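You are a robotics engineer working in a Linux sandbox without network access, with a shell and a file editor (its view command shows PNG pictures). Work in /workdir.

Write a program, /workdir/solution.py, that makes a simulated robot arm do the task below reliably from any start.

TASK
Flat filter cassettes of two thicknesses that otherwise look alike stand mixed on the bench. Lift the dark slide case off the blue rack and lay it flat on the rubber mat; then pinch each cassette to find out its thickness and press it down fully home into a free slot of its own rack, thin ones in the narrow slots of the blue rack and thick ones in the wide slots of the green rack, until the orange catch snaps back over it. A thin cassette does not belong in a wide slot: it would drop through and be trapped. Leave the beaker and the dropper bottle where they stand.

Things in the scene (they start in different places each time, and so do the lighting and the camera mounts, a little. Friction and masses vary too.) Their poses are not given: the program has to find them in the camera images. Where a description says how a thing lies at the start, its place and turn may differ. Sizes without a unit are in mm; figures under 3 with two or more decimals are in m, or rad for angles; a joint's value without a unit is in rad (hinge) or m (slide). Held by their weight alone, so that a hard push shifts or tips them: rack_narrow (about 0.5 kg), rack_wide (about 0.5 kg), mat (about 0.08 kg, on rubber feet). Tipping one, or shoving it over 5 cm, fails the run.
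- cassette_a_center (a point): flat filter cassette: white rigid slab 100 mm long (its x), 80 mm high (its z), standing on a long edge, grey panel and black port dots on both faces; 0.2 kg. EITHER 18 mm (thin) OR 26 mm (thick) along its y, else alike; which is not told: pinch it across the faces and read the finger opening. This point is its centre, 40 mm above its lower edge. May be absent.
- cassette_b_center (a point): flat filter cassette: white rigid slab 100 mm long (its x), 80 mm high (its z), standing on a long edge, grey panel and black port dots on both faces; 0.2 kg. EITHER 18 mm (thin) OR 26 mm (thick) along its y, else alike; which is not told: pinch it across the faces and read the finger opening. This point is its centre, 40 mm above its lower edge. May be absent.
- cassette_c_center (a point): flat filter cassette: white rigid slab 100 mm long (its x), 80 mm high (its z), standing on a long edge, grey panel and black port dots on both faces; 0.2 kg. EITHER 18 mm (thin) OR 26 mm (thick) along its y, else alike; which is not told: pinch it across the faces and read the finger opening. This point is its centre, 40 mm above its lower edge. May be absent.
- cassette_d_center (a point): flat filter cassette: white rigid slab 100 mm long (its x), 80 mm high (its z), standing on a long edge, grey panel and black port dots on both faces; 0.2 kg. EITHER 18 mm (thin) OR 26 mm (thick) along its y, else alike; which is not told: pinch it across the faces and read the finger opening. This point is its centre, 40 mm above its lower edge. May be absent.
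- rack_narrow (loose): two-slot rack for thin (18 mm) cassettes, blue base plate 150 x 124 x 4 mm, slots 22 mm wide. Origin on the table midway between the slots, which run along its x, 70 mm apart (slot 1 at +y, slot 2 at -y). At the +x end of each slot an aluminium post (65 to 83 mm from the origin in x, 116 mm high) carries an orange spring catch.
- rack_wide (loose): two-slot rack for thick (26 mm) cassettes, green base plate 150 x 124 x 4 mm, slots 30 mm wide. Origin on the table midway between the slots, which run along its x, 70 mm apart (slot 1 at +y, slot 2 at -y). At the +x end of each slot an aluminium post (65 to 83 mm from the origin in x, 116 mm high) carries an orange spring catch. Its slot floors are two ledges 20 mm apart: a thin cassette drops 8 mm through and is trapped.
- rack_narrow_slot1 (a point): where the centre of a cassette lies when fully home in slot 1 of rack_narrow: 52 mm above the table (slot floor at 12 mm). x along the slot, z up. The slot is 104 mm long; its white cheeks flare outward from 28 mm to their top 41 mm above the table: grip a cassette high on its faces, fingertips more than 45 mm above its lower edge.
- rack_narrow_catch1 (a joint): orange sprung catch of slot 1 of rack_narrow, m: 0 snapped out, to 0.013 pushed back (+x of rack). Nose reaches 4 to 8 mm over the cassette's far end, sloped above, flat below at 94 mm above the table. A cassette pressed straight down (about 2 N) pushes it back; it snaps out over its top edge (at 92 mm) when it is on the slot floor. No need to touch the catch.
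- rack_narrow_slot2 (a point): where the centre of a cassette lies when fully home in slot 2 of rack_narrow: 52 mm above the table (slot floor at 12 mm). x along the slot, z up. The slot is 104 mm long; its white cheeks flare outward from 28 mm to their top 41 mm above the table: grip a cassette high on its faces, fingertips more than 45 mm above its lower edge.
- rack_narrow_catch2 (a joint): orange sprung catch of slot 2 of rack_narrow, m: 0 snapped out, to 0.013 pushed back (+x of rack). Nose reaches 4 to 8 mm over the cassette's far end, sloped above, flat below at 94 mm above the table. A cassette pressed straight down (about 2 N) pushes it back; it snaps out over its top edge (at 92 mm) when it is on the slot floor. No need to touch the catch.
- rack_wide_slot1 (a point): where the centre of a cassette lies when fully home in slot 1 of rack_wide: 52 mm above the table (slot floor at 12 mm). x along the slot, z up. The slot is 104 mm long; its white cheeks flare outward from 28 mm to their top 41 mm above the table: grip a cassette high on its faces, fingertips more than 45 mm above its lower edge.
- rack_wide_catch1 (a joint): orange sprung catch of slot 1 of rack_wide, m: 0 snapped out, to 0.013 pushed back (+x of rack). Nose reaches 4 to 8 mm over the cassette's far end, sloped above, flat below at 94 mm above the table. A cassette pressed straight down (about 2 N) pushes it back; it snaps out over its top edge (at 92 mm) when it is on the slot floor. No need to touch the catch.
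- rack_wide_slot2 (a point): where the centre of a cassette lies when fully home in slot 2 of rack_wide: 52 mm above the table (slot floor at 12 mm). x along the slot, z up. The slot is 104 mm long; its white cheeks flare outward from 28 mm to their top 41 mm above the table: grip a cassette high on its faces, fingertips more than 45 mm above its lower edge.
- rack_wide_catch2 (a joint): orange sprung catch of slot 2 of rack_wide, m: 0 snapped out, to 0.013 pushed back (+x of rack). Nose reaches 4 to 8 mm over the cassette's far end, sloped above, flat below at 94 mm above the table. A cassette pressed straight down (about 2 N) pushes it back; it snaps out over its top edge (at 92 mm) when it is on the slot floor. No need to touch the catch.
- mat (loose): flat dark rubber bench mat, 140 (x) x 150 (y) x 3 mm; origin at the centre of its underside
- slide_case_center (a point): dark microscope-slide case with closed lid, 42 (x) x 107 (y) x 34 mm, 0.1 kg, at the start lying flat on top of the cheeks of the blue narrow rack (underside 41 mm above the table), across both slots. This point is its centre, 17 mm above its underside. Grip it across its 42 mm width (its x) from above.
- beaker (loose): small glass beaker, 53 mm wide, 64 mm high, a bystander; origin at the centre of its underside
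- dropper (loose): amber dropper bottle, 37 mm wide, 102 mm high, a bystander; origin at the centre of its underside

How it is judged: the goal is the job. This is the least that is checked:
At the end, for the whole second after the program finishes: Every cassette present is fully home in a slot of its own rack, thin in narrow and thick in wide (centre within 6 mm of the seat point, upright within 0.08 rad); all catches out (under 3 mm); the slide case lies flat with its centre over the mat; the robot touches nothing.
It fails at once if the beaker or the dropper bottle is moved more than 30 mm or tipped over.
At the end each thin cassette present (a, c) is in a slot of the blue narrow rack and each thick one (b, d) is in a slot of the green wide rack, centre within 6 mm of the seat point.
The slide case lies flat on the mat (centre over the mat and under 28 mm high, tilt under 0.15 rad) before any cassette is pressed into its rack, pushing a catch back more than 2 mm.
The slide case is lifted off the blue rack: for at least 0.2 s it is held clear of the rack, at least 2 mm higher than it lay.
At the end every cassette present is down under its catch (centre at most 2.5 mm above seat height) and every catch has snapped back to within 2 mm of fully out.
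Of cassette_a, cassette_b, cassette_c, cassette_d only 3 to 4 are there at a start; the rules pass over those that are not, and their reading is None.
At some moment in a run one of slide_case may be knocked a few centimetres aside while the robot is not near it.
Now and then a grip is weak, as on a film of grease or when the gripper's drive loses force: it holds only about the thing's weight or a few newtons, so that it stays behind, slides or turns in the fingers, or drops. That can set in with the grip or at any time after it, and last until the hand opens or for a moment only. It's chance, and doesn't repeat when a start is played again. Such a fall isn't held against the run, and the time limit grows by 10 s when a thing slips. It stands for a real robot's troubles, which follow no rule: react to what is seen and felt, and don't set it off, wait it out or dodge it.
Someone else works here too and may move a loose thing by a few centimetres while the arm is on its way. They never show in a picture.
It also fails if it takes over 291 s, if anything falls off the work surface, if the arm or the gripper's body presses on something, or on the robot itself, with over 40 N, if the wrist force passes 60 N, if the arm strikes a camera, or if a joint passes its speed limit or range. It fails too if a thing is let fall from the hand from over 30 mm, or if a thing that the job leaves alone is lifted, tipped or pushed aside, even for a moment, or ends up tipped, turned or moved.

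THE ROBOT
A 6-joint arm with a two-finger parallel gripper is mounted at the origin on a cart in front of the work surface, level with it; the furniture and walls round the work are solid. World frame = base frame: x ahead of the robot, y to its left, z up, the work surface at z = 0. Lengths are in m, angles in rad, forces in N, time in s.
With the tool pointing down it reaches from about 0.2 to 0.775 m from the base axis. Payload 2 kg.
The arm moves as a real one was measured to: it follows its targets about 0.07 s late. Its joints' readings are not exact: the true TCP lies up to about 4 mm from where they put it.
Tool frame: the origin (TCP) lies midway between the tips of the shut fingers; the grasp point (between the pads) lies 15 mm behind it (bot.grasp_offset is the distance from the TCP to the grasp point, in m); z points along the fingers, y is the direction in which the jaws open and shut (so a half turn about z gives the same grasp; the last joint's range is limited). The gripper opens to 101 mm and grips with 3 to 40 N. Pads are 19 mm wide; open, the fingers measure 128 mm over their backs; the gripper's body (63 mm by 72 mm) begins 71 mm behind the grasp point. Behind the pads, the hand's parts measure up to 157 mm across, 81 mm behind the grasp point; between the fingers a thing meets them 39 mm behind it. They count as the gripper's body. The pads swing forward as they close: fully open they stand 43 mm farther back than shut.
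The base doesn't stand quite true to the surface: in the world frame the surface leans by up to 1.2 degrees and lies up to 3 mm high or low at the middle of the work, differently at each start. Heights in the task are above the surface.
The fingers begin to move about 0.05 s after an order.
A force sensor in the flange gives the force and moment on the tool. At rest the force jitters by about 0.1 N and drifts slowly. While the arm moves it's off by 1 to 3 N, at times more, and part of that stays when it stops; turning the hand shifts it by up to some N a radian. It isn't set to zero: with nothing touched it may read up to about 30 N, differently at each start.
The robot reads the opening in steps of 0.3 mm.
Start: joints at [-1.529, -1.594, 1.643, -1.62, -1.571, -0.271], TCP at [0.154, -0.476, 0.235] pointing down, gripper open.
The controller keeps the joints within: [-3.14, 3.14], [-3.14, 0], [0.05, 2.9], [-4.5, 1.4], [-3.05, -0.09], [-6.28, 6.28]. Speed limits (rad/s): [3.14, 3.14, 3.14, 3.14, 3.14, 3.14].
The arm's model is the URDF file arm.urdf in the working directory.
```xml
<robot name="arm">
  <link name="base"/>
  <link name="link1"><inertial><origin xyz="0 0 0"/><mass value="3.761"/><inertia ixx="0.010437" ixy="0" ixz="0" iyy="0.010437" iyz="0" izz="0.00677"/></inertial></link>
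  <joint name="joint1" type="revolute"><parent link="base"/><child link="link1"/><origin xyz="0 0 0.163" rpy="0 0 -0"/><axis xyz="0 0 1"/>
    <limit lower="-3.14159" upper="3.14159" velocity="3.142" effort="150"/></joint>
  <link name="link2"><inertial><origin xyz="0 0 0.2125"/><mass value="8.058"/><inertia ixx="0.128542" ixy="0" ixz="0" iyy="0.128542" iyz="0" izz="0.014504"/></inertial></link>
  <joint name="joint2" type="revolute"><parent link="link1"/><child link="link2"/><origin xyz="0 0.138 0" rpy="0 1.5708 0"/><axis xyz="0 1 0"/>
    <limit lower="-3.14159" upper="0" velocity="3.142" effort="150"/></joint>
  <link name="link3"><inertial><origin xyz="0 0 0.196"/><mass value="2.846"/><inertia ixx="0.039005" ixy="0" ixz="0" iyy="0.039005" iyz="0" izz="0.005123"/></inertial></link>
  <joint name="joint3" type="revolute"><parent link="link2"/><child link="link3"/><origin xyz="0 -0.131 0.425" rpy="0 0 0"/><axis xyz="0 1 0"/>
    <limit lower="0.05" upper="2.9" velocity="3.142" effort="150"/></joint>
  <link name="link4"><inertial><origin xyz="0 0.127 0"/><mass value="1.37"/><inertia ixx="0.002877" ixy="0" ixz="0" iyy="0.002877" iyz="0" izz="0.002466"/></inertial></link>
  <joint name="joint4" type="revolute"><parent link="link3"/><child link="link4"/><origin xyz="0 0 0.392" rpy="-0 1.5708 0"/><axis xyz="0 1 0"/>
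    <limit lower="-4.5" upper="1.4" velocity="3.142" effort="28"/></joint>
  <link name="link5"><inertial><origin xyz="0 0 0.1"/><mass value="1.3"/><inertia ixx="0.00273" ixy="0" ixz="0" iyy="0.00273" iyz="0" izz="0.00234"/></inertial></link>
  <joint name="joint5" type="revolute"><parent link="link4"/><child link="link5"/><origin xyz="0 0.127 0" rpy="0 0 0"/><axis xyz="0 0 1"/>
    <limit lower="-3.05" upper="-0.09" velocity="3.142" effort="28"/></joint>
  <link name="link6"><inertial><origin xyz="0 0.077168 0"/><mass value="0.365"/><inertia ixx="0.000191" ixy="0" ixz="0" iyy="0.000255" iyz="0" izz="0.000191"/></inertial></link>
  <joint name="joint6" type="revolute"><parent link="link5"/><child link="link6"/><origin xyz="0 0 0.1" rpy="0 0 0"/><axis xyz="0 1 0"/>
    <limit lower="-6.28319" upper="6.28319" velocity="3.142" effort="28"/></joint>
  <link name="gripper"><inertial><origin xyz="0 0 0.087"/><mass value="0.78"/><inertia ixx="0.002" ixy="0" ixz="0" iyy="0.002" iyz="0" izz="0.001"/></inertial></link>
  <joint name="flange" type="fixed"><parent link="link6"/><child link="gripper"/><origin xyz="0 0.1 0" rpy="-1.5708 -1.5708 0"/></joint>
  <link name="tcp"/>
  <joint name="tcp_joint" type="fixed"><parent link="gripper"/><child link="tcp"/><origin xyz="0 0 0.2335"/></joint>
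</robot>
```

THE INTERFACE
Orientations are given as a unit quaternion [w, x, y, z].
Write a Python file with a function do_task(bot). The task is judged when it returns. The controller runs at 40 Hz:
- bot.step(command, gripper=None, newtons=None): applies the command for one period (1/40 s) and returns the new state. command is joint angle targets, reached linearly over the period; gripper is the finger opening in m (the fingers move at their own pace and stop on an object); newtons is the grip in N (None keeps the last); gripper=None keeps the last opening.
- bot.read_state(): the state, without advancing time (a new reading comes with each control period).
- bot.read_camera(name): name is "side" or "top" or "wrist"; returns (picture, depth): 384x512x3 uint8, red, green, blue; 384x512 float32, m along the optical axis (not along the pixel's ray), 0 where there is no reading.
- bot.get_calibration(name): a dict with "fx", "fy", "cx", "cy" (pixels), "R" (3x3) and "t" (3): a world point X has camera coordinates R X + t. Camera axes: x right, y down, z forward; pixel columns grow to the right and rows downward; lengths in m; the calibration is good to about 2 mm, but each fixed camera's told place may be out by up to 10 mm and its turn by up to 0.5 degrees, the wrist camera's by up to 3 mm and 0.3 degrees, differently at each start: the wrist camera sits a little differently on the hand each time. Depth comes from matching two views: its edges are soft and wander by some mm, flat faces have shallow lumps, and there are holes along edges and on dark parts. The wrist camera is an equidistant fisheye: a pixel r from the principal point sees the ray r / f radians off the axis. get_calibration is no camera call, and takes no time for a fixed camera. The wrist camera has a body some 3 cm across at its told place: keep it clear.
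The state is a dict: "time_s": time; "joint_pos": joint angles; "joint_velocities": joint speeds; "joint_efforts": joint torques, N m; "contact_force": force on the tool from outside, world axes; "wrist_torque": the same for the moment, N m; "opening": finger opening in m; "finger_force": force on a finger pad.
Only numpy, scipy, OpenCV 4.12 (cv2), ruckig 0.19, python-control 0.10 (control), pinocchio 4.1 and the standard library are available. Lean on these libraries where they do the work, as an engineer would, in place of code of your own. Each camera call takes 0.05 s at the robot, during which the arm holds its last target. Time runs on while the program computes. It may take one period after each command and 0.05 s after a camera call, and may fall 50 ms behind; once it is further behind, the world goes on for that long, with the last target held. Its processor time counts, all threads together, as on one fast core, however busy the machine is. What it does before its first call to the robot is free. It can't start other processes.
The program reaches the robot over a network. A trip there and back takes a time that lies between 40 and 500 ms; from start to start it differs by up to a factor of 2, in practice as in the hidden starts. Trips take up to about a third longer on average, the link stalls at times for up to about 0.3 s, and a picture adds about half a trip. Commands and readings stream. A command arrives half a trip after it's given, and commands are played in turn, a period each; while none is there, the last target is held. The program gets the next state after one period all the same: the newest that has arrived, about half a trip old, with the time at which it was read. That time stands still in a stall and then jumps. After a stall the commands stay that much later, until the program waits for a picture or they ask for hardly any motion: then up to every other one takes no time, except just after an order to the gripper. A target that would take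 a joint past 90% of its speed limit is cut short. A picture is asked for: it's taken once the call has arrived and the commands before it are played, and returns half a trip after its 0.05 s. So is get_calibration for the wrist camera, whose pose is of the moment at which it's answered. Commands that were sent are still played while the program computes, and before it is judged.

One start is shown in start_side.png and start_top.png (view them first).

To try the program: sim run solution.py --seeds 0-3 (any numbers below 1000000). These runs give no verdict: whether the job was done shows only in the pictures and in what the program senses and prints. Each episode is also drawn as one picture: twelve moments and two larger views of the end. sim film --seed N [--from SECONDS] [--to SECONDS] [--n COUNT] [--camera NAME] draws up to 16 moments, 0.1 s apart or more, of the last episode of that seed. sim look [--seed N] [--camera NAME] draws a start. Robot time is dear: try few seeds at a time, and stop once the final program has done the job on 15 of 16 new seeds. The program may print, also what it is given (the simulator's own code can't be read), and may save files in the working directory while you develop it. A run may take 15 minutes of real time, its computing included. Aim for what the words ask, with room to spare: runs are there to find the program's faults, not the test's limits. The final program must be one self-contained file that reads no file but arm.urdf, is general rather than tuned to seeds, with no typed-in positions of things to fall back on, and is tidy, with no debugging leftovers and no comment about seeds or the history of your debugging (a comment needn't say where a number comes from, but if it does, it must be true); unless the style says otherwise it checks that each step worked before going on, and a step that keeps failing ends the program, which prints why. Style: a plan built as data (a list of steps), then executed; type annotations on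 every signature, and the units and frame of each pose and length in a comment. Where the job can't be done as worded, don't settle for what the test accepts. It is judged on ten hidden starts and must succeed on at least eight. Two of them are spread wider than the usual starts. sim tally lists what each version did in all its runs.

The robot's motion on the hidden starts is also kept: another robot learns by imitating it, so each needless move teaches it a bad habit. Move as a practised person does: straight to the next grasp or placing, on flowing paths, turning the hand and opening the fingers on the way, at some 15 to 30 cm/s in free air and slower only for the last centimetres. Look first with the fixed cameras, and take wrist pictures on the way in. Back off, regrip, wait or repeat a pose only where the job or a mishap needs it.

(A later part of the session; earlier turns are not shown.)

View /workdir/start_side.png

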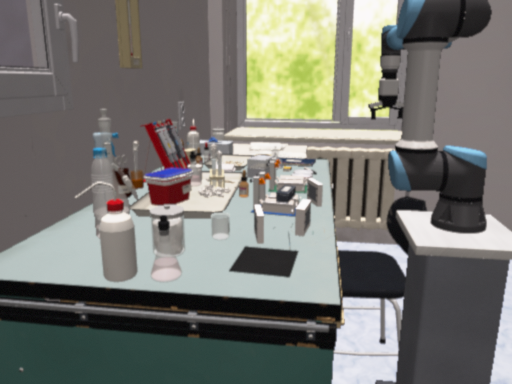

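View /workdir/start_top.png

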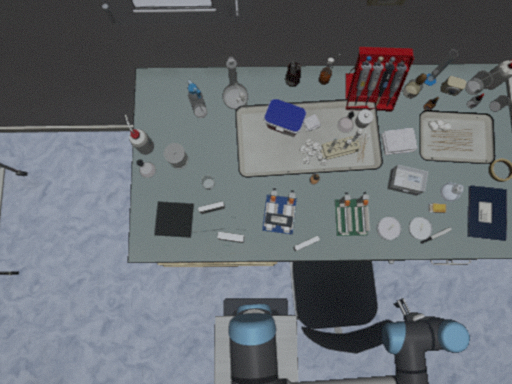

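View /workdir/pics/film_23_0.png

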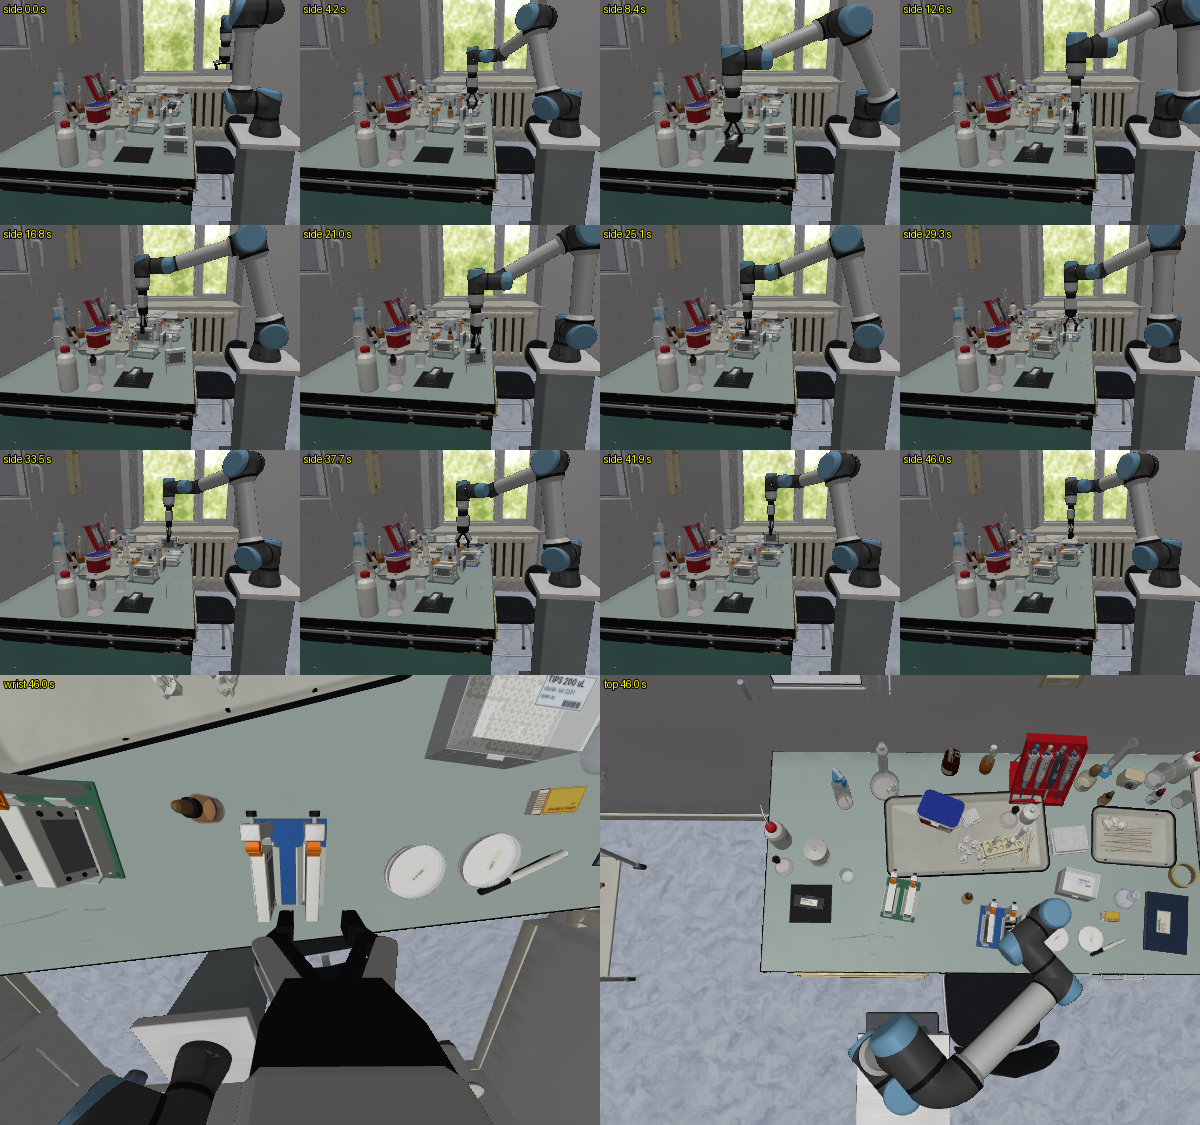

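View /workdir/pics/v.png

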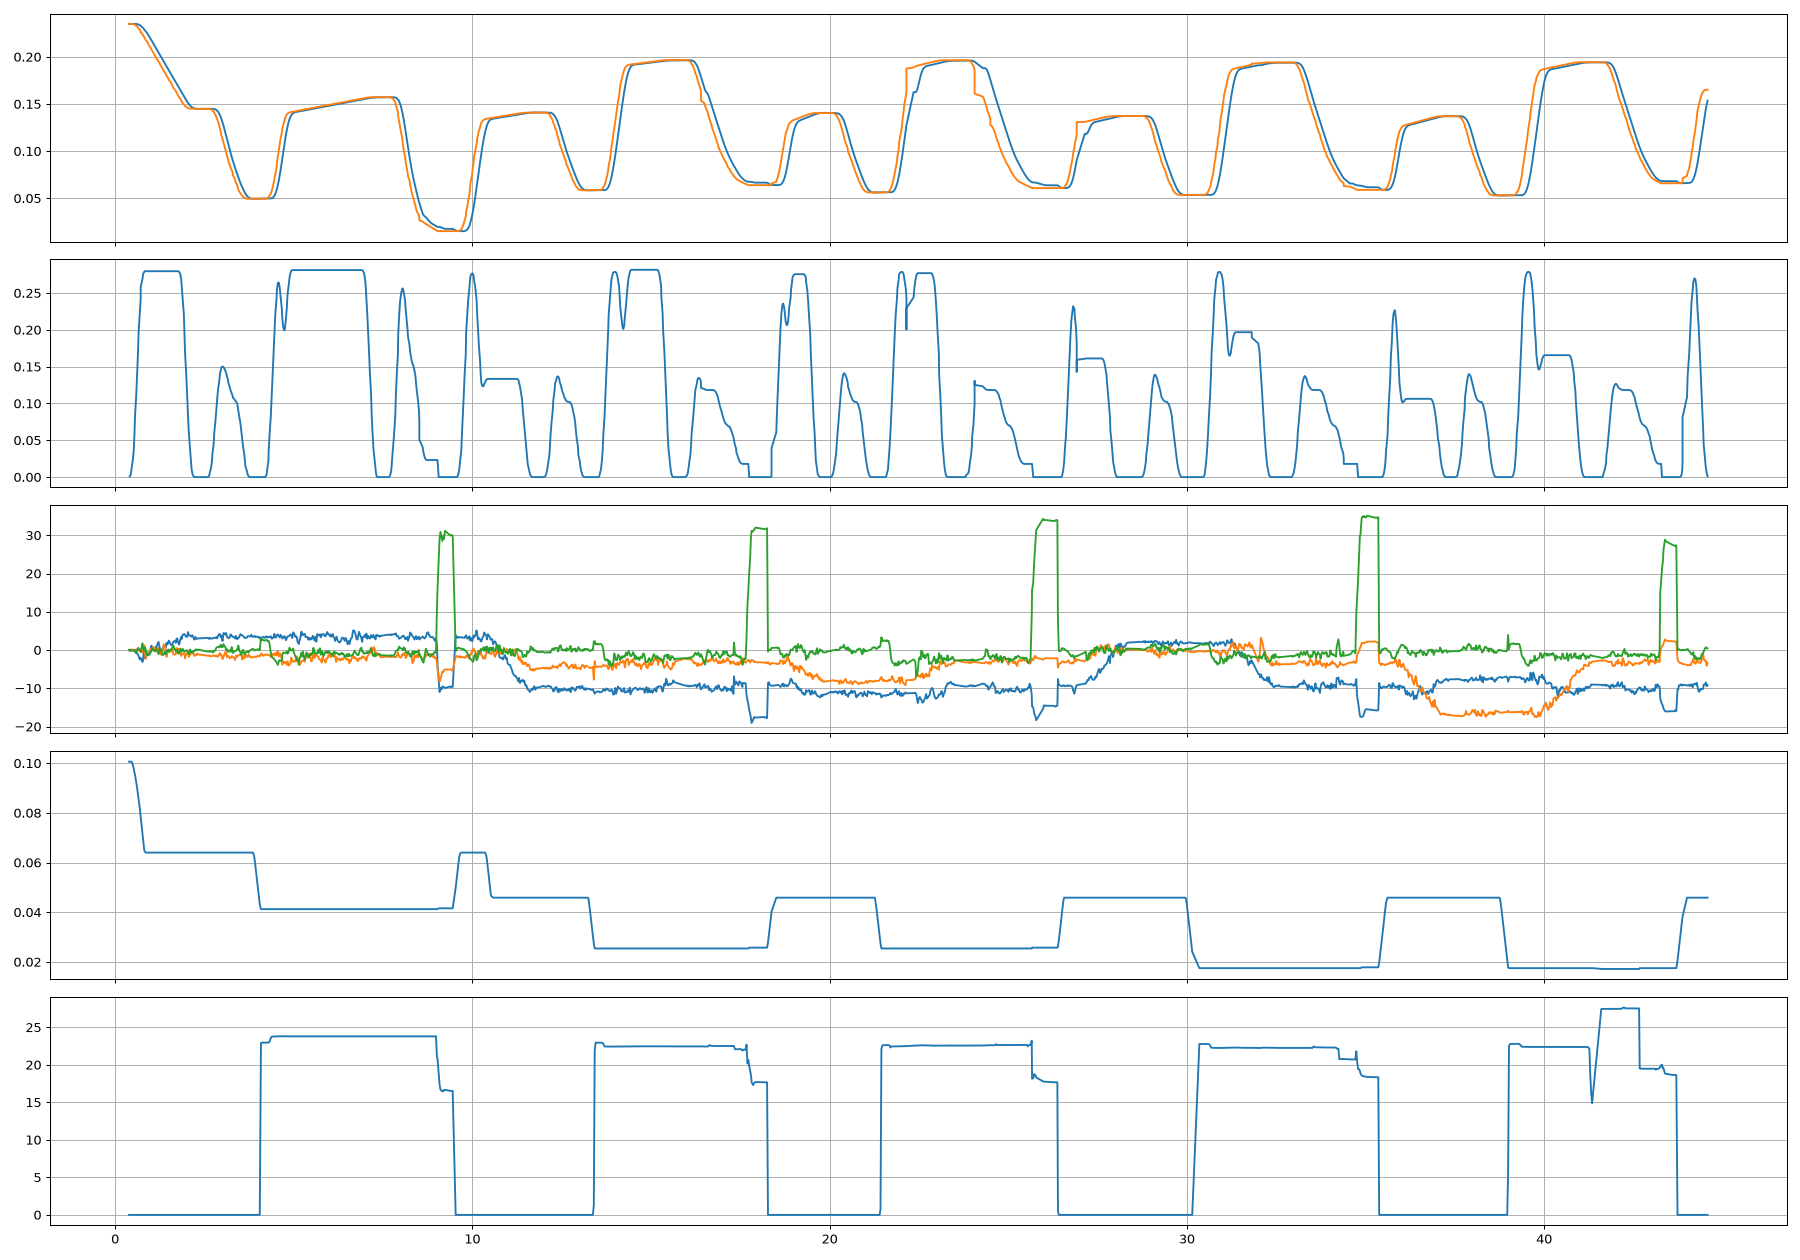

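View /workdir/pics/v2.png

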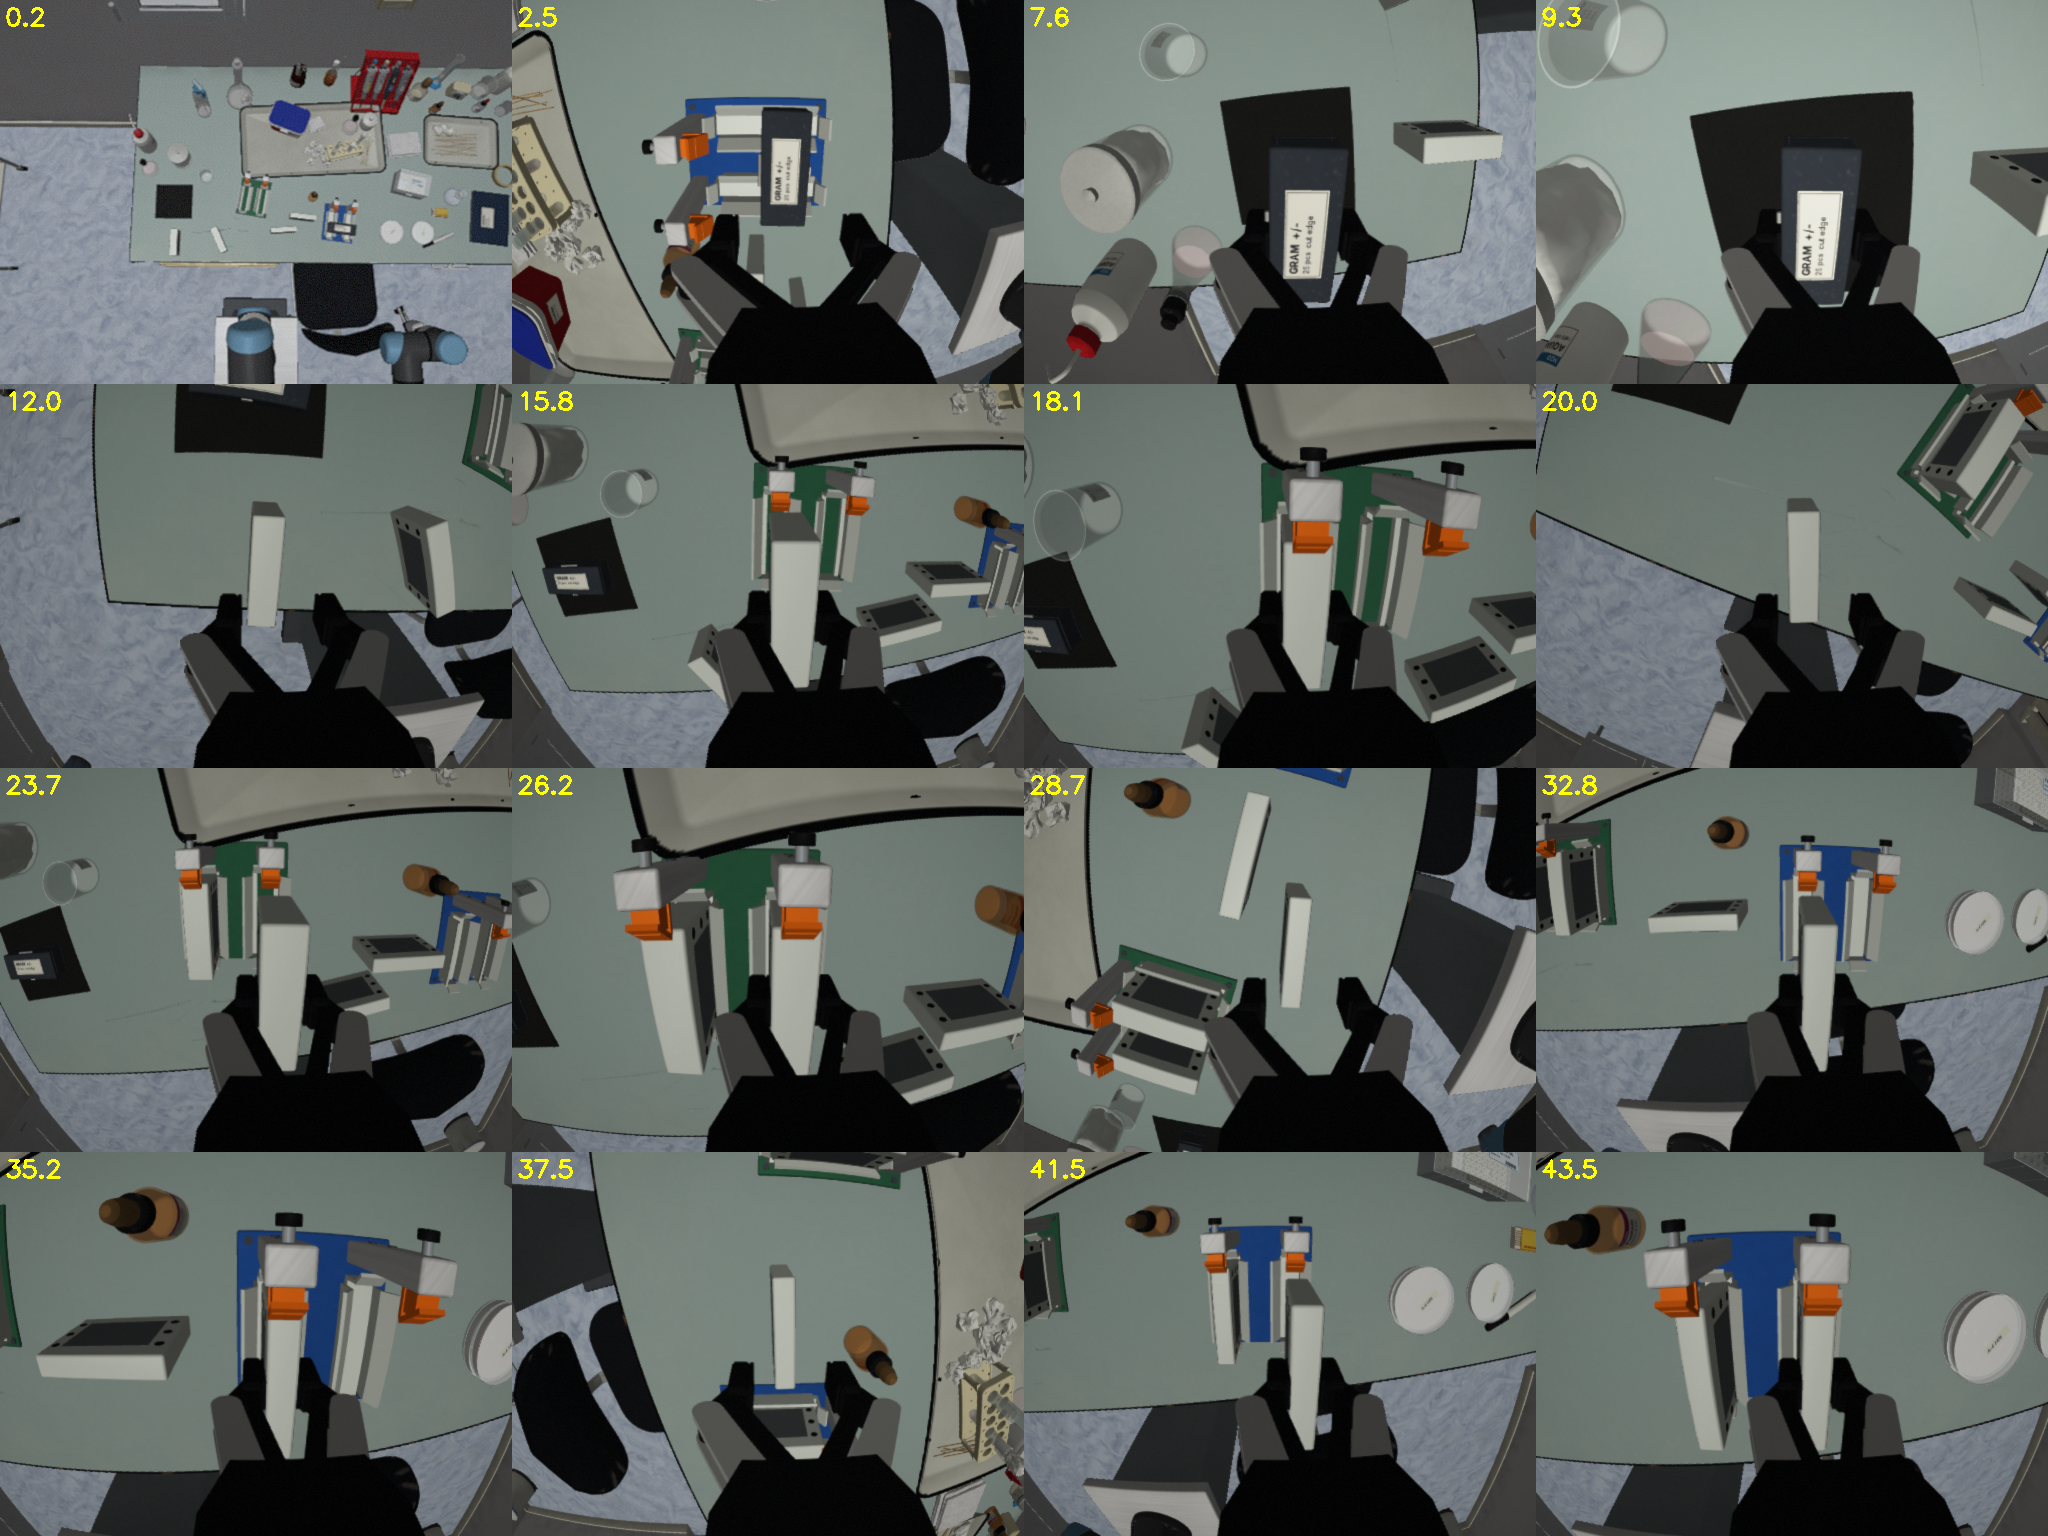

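```bash
cd /workdir; export OMP_NUM_THREADS=1 OPENBLAS_NUM_THREADS=1
PYTHONPATH=dev python - <<'E'
from ed import *
between('def find_cases','def find_standing','''def find_cases(view: View) -> list[Face]:
    """The dark faces that have the size of the slide case's lid."""
    if view.camera.fisheye:
        raised = view.between(0.02, 0.1)
        lid = (raised & (view.brightness < 0.65)).astype(np.uint8)
        rims, _ = cv2.findContours(lid, cv2.RETR_EXTERNAL, cv2.CHAIN_APPROX_SIMPLE)
        masks = [raised & (cv2.drawContours(lid, rims, -1, 1, cv2.FILLED) > 0)]  # filled, for the white label
    else:
        masks = [view.between(0.057, 0.095), view.between(0.022, 0.057)]  # on a rack, or on the bench
    return [face for mask in masks for face in view.faces(mask)
            if face.measures(CASE_LENGTH, CASE_WIDTH, 0.005 + view.camera.tolerance) and face.darkness > 0.25]


''')
rep("    height: float  # of its centre above the bench, m\n","    height: float  # of its centre above the bench, m\n    darkness: float  # the share of its patch that is dark\n")
rep("            frame, spots = take(self.points[window], labels[window] == label)\n","            patch = labels[window] == label\n            frame, spots = take(self.points[window], patch)\n")
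rep("length, width, frame[2, 3]))","length, width, frame[2, 3], darkness))")
rep("            found.append(Face(","            darkness = np.mean(self.brightness[window][patch] < 0.65)\n            found.append(Face(")
rep("CARRY_GRIP, PRESS_GRIP = 25.0, 14.0  # N; the lighter one slips long before the wrist is overloaded","GRIP = 18.0  # N; light enough for a jammed thing to slide before the wrist is overloaded")
rep("CARRY_GRIP","GRIP")
rep("0.07, 0.018","0.06, 0.010")
rep("pose(z=0.006) @ down, APPROACH, grip=PRESS_GRIP)","pose(z=0.02) @ down, APPROACH), Waypoint(pose(z=0.003) @ down, ENTER)")
rep("1.3 * CREEP","CREEP")
rep("SLOT_FLOOR + 0.005), ENTER, grip=PRESS_GRIP)","SLOT_FLOOR + 0.005), ENTER)")
rep("    grip: float | None = None  # ordered on setting out for it, N\n","")
rep("self.step(goal.opening, goal.grip)","self.step(goal.opening)")
rep('''            if self.push - zero > force:
''','''            if self.push - zero > force:
                self.target = np.array(self.state["joint_pos"])
                self.step()
''')
save()
E
python dev/t1.py; sim run dev/logged.py --seeds 1-8
```

```text
0.018 0.233 0.275 [(0.101, 0.042, np.float64(0.075))] 3
0.014 0.228 0.271 [(0.108, 0.045, np.float64(0.078))] 3
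0.014 0.227 0.269 [(0.11, 0.037, np.float64(0.071))] 4
0.013 0.223 0.267 [(0.105, 0.04, np.float64(0.074))] 3
0.013 0.215 0.257 [(0.106, 0.042, np.float64(0.073))] 3
0.014 0.214 0.259 [(0.103, 0.046, np.float64(0.074))] 3
0.014 0.191 0.231 [(0.106, 0.039, np.float64(0.076))] 4
0.013 0.2 0.238 [(0.106, 0.047, np.float64(0.076)), (0.092, 0.038, np.float64(0.03)), (0.109, 0.033, np.float64(0.047))] 4
0.012 0.175 0.21 [(0.104, 0.034, np.float64(0.076))] 4
0.01 0.175 0.209 [(0.112, 0.04, np.float64(0.072))] 3
0.011 0.181 0.216 [(0.099, 0.043, np.float64(0.075))] 4
0.01 0.174 0.207 [(0.103, 0.044, np.float64(0.073))] 3
0.01 0.171 0.203 [(0.101, 0.045, np.float64(0.077))] 4
0.011 0.168 0.2 [(0.107, 0.04, np.float64(0.073))] 3
0.01 0.169 0.202 [(0.102, 0.042, np.float64(0.075))] 4
0.01 0.172 0.205 [(0.097, 0.046, np.float64(0.075)), (0.09, 0.037, np.float64(0.046))] 3
0.011 0.192 0.235 [(0.107, 0.049, np.float64(0.078))] 3
0.013 0.212 0.251 [(0.1, 0.048, np.float64(0.075)), (0.114, 0.035, np.float64(0.047))] 4
0.012 0.196 0.231 [(0.103, 0.041, np.float64(0.071))] 3
0.01 0.164 0.198 [(0.11, 0.044, np.float64(0.075))] 3
0.01 0.177 0.21 [(0.105, 0.047, np.float64(0.077)), (0.093, 0.043, np.float64(0.048))] 4
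seed 1: ran (39.05 s, 0.78 s of it while the program computed)
  peaks (forces smoothed over 0.04 s; joint_speed as a share of its limit): {'wrist_N': 27.18, 'joint_speed': 0.5}; upsets: ['slide_case knocked at 37.4 s']
  printed:
    0.0 lift the slide case
    5.9 lay the slide case on the mat
    case True [-0.      0.     -0.0007  0.      0.      0.0003] [0.0003 0.0025 0.0292 0.     0.0041 0.    ]
    lid [ 0.6091  0.0619  0.0369 -2.1707  0.0022  0.0023]
    9.9 pinch cassette 1
    pinch 0.02574 [-0.0093  0.0022  0.0017 -0.0167]
    14.5 carry cassette 1 to its rack
    held [-0.0003  0.0031  0.0328  0.0005  0.0056 -0.0005] slot [-0.0062 -0.0024  0.0037 -0.0208 -0.0001 -0.0069]
    16.3 press cassette 1 home
    press True [-0.001  -0.0009  0.0001] rack [ 0.0012  0.001  -0.0011 -0.0111  0.0021  0.0018]
       top 0.0923 [-0.0016 -0.0009  0.0927  0.0106 -0.0055 -0.0017] catch 0.0018
    19.2 pinch cassette 2
    pinch 0.01749 [ 0.0034  0.0004  0.0008 -3.0404]
    22.6 carry cassette 2 to its rack
    held [-0.001   0.0033  0.0336  0.0005  0.0041 -0.0005] slot [-0.0037  0.0024 -0.0014  0.0002  0.0025 -0.0014]
    25.0 press cassette 2 home
    press True [-0.0012  0.0016  0.0009] rack [ 0.0014 -0.0016  0.0006  0.0163  0.0009 -0.0012]
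       top 0.0923 [-0.002   0.0015  0.0931 -0.0168 -0.0014  0.002 ] catch 0.0016
    27.9 pinch cassette 3
    pinch 0.02574 [-0.0015  0.0028 -0.0003 -3.0936]
    30.9 carry cassette 3 to its rack
    held [-0.0008  0.0031  0.0329  0.0009  0.0059 -0.0004] slot [ 0.0006 -0.0004  0.0004  0.0014  0.0002 -0.0051]
    34.1 press cassette 3 home
    press True [-0.0007 -0.0002  0.0019] rack [ 0.0009  0.0001 -0.002   0.0046  0.      0.0013]
       top 0.0924 [-0.0005 -0.      0.0945 -0.0055 -0.0051 -0.0013] catch 0.0014
    36.9 withdraw
    log 93792
seed 2: ran (49.23 s, 0.96 s of it while the program computed)
  peaks (forces smoothed over 0.04 s; joint_speed as a share of its limit): {'wrist_N': 36.52, 'joint_speed': 0.51}; upsets: ['cassette_a was moved 19 mm at 9.6 s', 'slide_case knocked at 44.3 s']
  printed:
    0.0 lift the slide case
    6.4 lay the slide case on the mat
    case True [ 0.      0.      0.      0.     -0.0001  0.0002] [-0.0002  0.0004  0.0294  0.      0.0021  0.    ]
    lid [ 0.5509  0.1169  0.0371 -1.6356  0.0035  0.0008]
    10.9 pinch cassette 1
    pinch 0.01749 [ 0.0003  0.0027 -0.0001  3.0643]
    14.1 carry cassette 1 to its rack
    held [ 0.0006  0.0009  0.0337 -0.0004  0.0045 -0.0006] slot [-0.0017 -0.0022 -0.0013 -0.0009 -0.0027 -0.002 ]
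    16.3 press cassette 1 home
    press True [-0.0011  0.0014  0.0008] rack [ 0.0013 -0.0012  0.0005  0.0157 -0.0002  0.0015]
       top 0.0926 [-0.0054  0.0012  0.093  -0.0152 -0.0017 -0.0005] catch 0.0016
    19.4 pinch cassette 2
    pinch 0.02574 [-0.0031 -0.0019  0.0002  3.0655]
    23.1 carry cassette 2 to its rack
    held [0.0001 0.0005 0.0334 0.0007 0.0117 0.0017] slot [-0.0029 -0.0046 -0.0016 -0.0165  0.0064 -0.0089]
    25.8 press cassette 2 home
    press True [-0.0016 -0.0007  0.0016] rack [ 0.002   0.0007  0.0023 -0.0054  0.0004  0.0016]
       top 0.0926 [-0.0022 -0.0005  0.0942  0.0048 -0.0024 -0.0038] catch 0.0012
    28.6 pinch cassette 3
    pinch 0.02574 [-0.0011  0.0028  0.0016  3.1097]
    31.8 carry cassette 3 to its rack
    held [0.     0.0008 0.034  0.0034 0.0066 0.0008] slot [ 0.0008 -0.0008 -0.0002  0.0045  0.0018 -0.0044]
    33.8 press cassette 3 home
    press True [-0.0013 -0.0002  0.0022] rack [ 0.0015 -0.      0.0002  0.0109 -0.0007 -0.0026]
       top 0.0925 [-0.0022 -0.0004  0.0942 -0.0142 -0.0019  0.0014] catch 0.001
    36.7 pinch cassette 4
    pinch 0.01749 [-0.009  -0.0206  0.0009  0.061 ]
    40.7 carry cassette 4 to its rack
    held [0.0003 0.0005 0.0336 0.0007 0.0071 0.0009] slot [-0.0005 -0.0001  0.0006 -0.0024 -0.0009 -0.0045]
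    44.0 press cassette 4 home
    press True [-0.0013 -0.0003  0.0005] rack [ 0.0017  0.0006 -0.0003 -0.0146  0.0008  0.0034]
       top 0.0926 [ 0.0031 -0.0001  0.0927  0.0139 -0.0047 -0.0038] catch 0.0016
    47.0 withdraw
    log 93792
seed 3: ran (39.57 s, 0.83 s of it while the program computed)
  peaks (forces smoothed over 0.04 s; joint_speed as a share of its limit): {'wrist_N': 22.5, 'joint_speed': 0.57}; upsets: ['cassette_a was moved 25 mm at 5.6 s', 'slide_case knocked at 36.6 s']
  printed:
    0.0 lift the slide case
    4.6 lay the slide case on the mat
    case True [ 0.      0.     -0.0006  0.      0.      0.0002] [-0.0012  0.0009  0.0246  0.     -0.0179 -0.    ]
    lid [ 0.5121  0.3946  0.0369 -1.9081  0.0029  0.0007]
    9.3 pinch cassette 1
    pinch 0.01749 [0.0007 0.0276 0.0038 0.0142]
    13.8 carry cassette 1 to its rack
    held [-0.0013  0.0011  0.0331  0.0012  0.0072  0.0009] slot [-0.0016  0.0015  0.0004 -0.0006  0.0099  0.0003]
    16.4 press cassette 1 home
    press False [-0.0005  0.0001 -0.0071] rack [ 0.0005 -0.0001 -0.0007 -0.0039  0.0014 -0.0013]
       top 0.0921 [ 0.0287  0.      0.0932  0.0027 -0.0045  0.0005] catch 0.0016
    19.9 pinch cassette 2
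    pinch 0.02574 [ 0.0007 -0.0036  0.0014  3.1144]
    23.4 carry cassette 2 to its rack
    held [-0.0003  0.0007  0.0326 -0.0015  0.0031 -0.0003] slot [-0.0019  0.0014 -0.0004 -0.0497  0.0046  0.0053]
    25.9 press cassette 2 home
    press True [-0.0008 -0.0002  0.0005] rack [ 0.0007 -0.     -0.0013 -0.0048  0.0032 -0.0013]
       top 0.0924 [-0.0007 -0.      0.0934  0.0062 -0.0063  0.0011] catch 0.0016
    28.7 pinch cassette 3
    pinch 0.01749 [ 0.0045 -0.0026  0.0021  3.1012]
    32.7 carry cassette 3 to its rack
    held [-0.0003  0.001   0.0333  0.0027  0.0055 -0.0005] slot [ 0.0008  0.0001 -0.0008  0.0004 -0.0018 -0.0004]
    34.7 press cassette 3 home
    press True [0.0001 0.0003 0.0021] rack [ 0.     -0.     -0.0004 -0.0018  0.0018  0.0057]
       top 0.0924 [ 0.0266  0.0006  0.0945 -0.0008 -0.0086 -0.0053] catch 0.0012
    37.4 withdraw
    log 93792
seed 4: ran (42.23 s, 0.68 s of it while the program computed)
  peaks (forces smoothed over 0.04 s; joint_speed as a share of its limit): {'wrist_N': 32.34, 'joint_speed': 0.56}
  printed:
    0.0 lift the slide case
    6.3 lay the slide case on the mat
    case True [ 0.0001  0.     -0.0007  0.     -0.0004  0.0003] [-0.0004  0.0009  0.0293  0.      0.0036  0.    ]
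    lid [ 0.6002 -0.0357  0.0368 -1.3373  0.0044  0.0009]
    11.0 pinch cassette 1
    pinch 0.02574 [-0.0027 -0.0073  0.0007 -0.0364]
    15.1 carry cassette 1 to its rack
    held [ 0.0001  0.0011  0.033   0.0012  0.0101 -0.0003] slot [ 0.0005 -0.0057  0.0007 -0.0016  0.0113 -0.0031]
    16.8 press cassette 1 home
    press True [-0.0012 -0.001   0.0005] rack [ 0.0016  0.0011 -0.0003 -0.0084 -0.0002  0.0023]
       top 0.0923 [-0.0016 -0.0008  0.093   0.0075 -0.0046 -0.0026] catch 0.0018
    19.4 pinch cassette 2
    pinch 0.02574 [-0.0015  0.0013  0.0002 -3.1355]
    23.8 carry cassette 2 to its rack
    held [-0.0002  0.0012  0.033   0.0003  0.0065 -0.0002] slot [ 0.0005 -0.0004 -0.0002  0.0002 -0.0006 -0.0038]
    27.1 press cassette 2 home
    press True [-0.0003 -0.0005  0.0014] rack [ 0.0003  0.0004 -0.0004  0.0035  0.0013  0.0002]
       top 0.0924 [-0.0005 -0.0005  0.0938 -0.0037 -0.0054 -0.0007] catch 0.0014
    29.9 pinch cassette 3
    pinch 0.01749 [-0.005   0.      0.0003 -0.0252]
    34.6 carry cassette 3 to its rack
    held [ 0.0005  0.0012  0.033   0.0012  0.0066 -0.0004] slot [-0.0006  0.0014 -0.0012 -0.0018  0.0051 -0.0003]
    36.9 press cassette 3 home
    press True [-0.0013  0.0015  0.001 ] rack [ 0.0015 -0.0017  0.0007  0.0175 -0.0009 -0.0028]
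       top 0.0922 [-0.0031  0.0015  0.0932 -0.0187 -0.0029  0.0032] catch 0.0014
    39.9 withdraw
    log 93792
seed 5: ran (32.25 s, 0.57 s of it while the program computed)
  peaks (forces smoothed over 0.04 s; joint_speed as a share of its limit): {'wrist_N': 35.08, 'joint_speed': 0.41}; upsets: ['slide_case knocked at 21.4 s']
  printed:
    0.0 lift the slide case
    5.2 lay the slide case on the mat
    case True [ 0.     -0.      0.0005  0.     -0.0001  0.    ] [-0.      0.0005  0.0298  0.      0.0058  0.    ]
    lid [ 0.589  -0.2641  0.0372 -1.4744  0.0041  0.0015]
    9.4 pinch cassette 1
    pinch 0.02574 [-0.0036 -0.0001 -0.0009  3.1156]
    12.8 carry cassette 1 to its rack
    held [-0.0001  0.0001  0.034   0.0013  0.0115  0.0026] slot [-0.0023  0.003  -0.0003 -0.0106  0.0046  0.0018]
    15.9 press cassette 1 home
    press True [-0.0014  0.001  -0.0001] rack [ 0.0017 -0.0012  0.0005  0.0226  0.0018 -0.0027]
       top 0.0927 [-0.0019  0.0013  0.0924 -0.0241 -0.0032  0.0005] catch 0.0014
    18.7 pinch cassette 2
    pinch 0.01749 [ 0.0023 -0.0031 -0.001  -3.1349]
    21.9 carry cassette 2 to its rack
    held [-0.0014  0.0001  0.034  -0.0003 -0.0032  0.0006] slot [ 0.0021  0.0021  0.0006 -0.002   0.0013 -0.0013]
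    23.9 press cassette 2 home
    press True [-0.0012 -0.0008 -0.    ] rack [ 0.0014  0.0009 -0.0006 -0.0153  0.0022  0.004 ]
       top 0.0927 [ 0.0281  0.      0.0923  0.0156 -0.0014 -0.0051] catch 0.0016
    26.7 pinch cassette 3
    pinch 0.01749 [-0.0011  0.0044 -0.0011 -0.0326]
    29.8 carry cassette 3 to its rack
    FAILED it slipped out of the fingers
    log 93792
seed 6: ran (46.94 s, 0.97 s of it while the program computed)
  peaks (forces smoothed over 0.04 s; joint_speed as a share of its limit): {'wrist_N': 33.56, 'joint_speed': 0.52}; upsets: ['slide_case knocked at 10.9 s']
  printed:
    0.0 lift the slide case
    4.1 lay the slide case on the mat
    case True [ 0.      0.      0.      0.     -0.0001  0.0001] [-0.0003  0.0001  0.0296  0.      0.0018  0.    ]
    lid [ 0.6045  0.0233  0.0371 -1.4933  0.0048  0.0024]
    8.7 pinch cassette 1
    pinch 0.01749 [ 0.0079  0.0001  0.0005 -0.0413]
    12.9 carry cassette 1 to its rack
    held [-0.0002  0.0001  0.034   0.0014  0.0167  0.001 ] slot [-0.0007  0.0002 -0.     -0.0009  0.0024 -0.0021]
    15.3 press cassette 1 home
    press True [-0.0014 -0.0012  0.0002] rack [ 0.0018  0.0012  0.0002 -0.0133  0.004   0.0028]
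       top 0.0927 [-0.0038 -0.0011  0.0923  0.0121 -0.0047 -0.005 ] catch 0.0016
    18.4 pinch cassette 2
    pinch 0.01749 [-0.0052 -0.0046  0.0002 -3.1192]
    21.8 carry cassette 2 to its rack
    held [-0.0009  0.0001  0.0338  0.003   0.0202  0.0007] slot [ 0.0006 -0.0008 -0.0004  0.0011  0.0001 -0.0024]
    24.1 press cassette 2 home
    press True [-0.0018  0.0002  0.0008] rack [ 0.0024 -0.0002 -0.0003  0.0203 -0.0005  0.0008]
       top 0.0927 [-0.0036  0.0007  0.0932 -0.023  -0.0032 -0.0024] catch 0.0012
    26.9 pinch cassette 3
    pinch 0.02574 [ 0.0014 -0.0033  0.0011 -0.0857]
    31.0 carry cassette 3 to its rack
    held [-0.0002  0.0001  0.0337  0.0027  0.0132  0.0008] slot [ 0.004   0.0006  0.0039 -0.0068  0.0065  0.0092]
    33.5 press cassette 3 home
    press True [-0.0012  0.0016  0.0004] rack [ 0.0018 -0.0018 -0.0004  0.0162  0.001  -0.0025]
       top 0.0926 [-0.0007  0.0016  0.0927 -0.019  -0.0053  0.0018] catch 0.0016
    36.4 pinch cassette 4
    pinch 0.02574 [ 0.0036  0.0019  0.0021 -0.0088]
    39.7 carry cassette 4 to its rack
    held [-0.0002  0.      0.0337  0.0011  0.0067  0.0018] slot [-0.0006  0.0006 -0.0006 -0.0019 -0.0019  0.0039]
    41.7 press cassette 4 home
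    press True [-0.0005  0.0004  0.0003] rack [ 0.0005 -0.0003  0.0009 -0.0097  0.0052  0.0012]
       top 0.0926 [ 0.0008  0.0004  0.0927  0.0085 -0.003  -0.0028] catch 0.0014
    44.7 withdraw
    log 93792
seed 7: ran (8.12 s, 0.24 s of it while the program computed)
  peaks (forces smoothed over 0.04 s; joint_speed as a share of its limit): {'wrist_N': 3.22, 'joint_speed': 0.34}
  printed:
    0.0 lift the slide case
    5.8 lay the slide case on the mat
    FAILED it slipped out of the fingers
    log 93792
seed 8: ran (49.68 s, 0.87 s of it while the program computed)
  peaks (forces smoothed over 0.04 s; joint_speed as a share of its limit): {'wrist_N': 40.63, 'joint_speed': 0.58}; upsets: ['cassette_a was moved 16 mm at 8.7 s', 'slide_case knocked at 25.7 s']
  printed:
    0.0 lift the slide case
    6.2 lay the slide case on the mat
    case True [ 0.      0.      0.0001  0.     -0.0002  0.0002] [0.0001 0.0016 0.0295 0.     0.0023 0.    ]
    lid [ 0.5642 -0.3876  0.0371 -1.9144  0.0027  0.0025]
    12.2 pinch cassette 1
    pinch 0.01749 [ 0.0099 -0.0137 -0.0027  3.0813]
    15.6 carry cassette 1 to its rack
    held [-0.0005  0.002   0.0337 -0.0004 -0.002  -0.0018] slot [-0.0017  0.0009 -0.0011 -0.0021 -0.0009 -0.0042]
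    18.9 press cassette 1 home
    press True [-0.0012  0.0009  0.0006] rack [ 0.0012 -0.0009  0.0001  0.0153  0.0018 -0.0017]
       top 0.0925 [-0.0053  0.0009  0.0929 -0.0148 -0.0049  0.0037] catch 0.0014
    22.0 pinch cassette 2
    pinch 0.02574 [-0.0023  0.0019 -0.0019 -0.0626]
    25.4 carry cassette 2 to its rack
    held [-0.      0.002   0.0335 -0.0009  0.0032 -0.0007] slot [-0.002  -0.0023 -0.0018 -0.027   0.0032 -0.0022]
    27.6 press cassette 2 home
    press True [-0.0012 -0.0007  0.0002] rack [ 0.0013  0.0008 -0.0007 -0.0035  0.0033  0.0022]
       top 0.0924 [-0.0018 -0.0006  0.0928  0.0044 -0.0054 -0.0018] catch 0.0016
    30.4 pinch cassette 3
    pinch 0.02574 [-0.0004  0.001  -0.0021 -0.0188]
    33.7 carry cassette 3 to its rack
    held [-0.0002  0.0019  0.0333 -0.0001  0.0045 -0.    ] slot [ 0.0008 -0.0005 -0.0004 -0.0028 -0.0034 -0.0031]
    35.6 press cassette 3 home
    press True [-0.0009 -0.0005  0.0006] rack [ 0.0008  0.0005 -0.0004  0.0104  0.0028  0.0001]
       top 0.0923 [-0.0014 -0.0003  0.0935 -0.0103 -0.0023 -0.0004] catch 0.0014
    38.3 pinch cassette 4
    pinch 0.01749 [-0.0027  0.0017 -0.0027  3.0564]
    41.6 carry cassette 4 to its rack
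    held [-0.0006  0.0019  0.0336 -0.0004  0.003  -0.0012] slot [-0.0007  0.0001  0.0003 -0.0021 -0.0008  0.0015]
    44.5 press cassette 4 home
    press True [0.     0.0001 0.0004] rack [-0.0001  0.0001  0.0003 -0.0028  0.0019  0.002 ]
       top 0.0925 [ 0.0304  0.0004  0.093   0.0032 -0.0048 -0.0004] catch 0.0016
    47.3 withdraw
    log 93792
seed 1 drawn, picture: /workdir/pics/film_31_1.png
seed 2 drawn, picture: /workdir/pics/film_31_2.png
seed 3 drawn, picture: /workdir/pics/film_31_3.png
seed 4 drawn, picture: /workdir/pics/film_31_4.png
seed 5 drawn, picture: /workdir/pics/film_31_5.png
seed 6 drawn, picture: /workdir/pics/film_31_6.png
seed 7 drawn, picture: /workdir/pics/film_31_7.png
seed 8 drawn, picture: /workdir/pics/film_31_8.png
8 run
```

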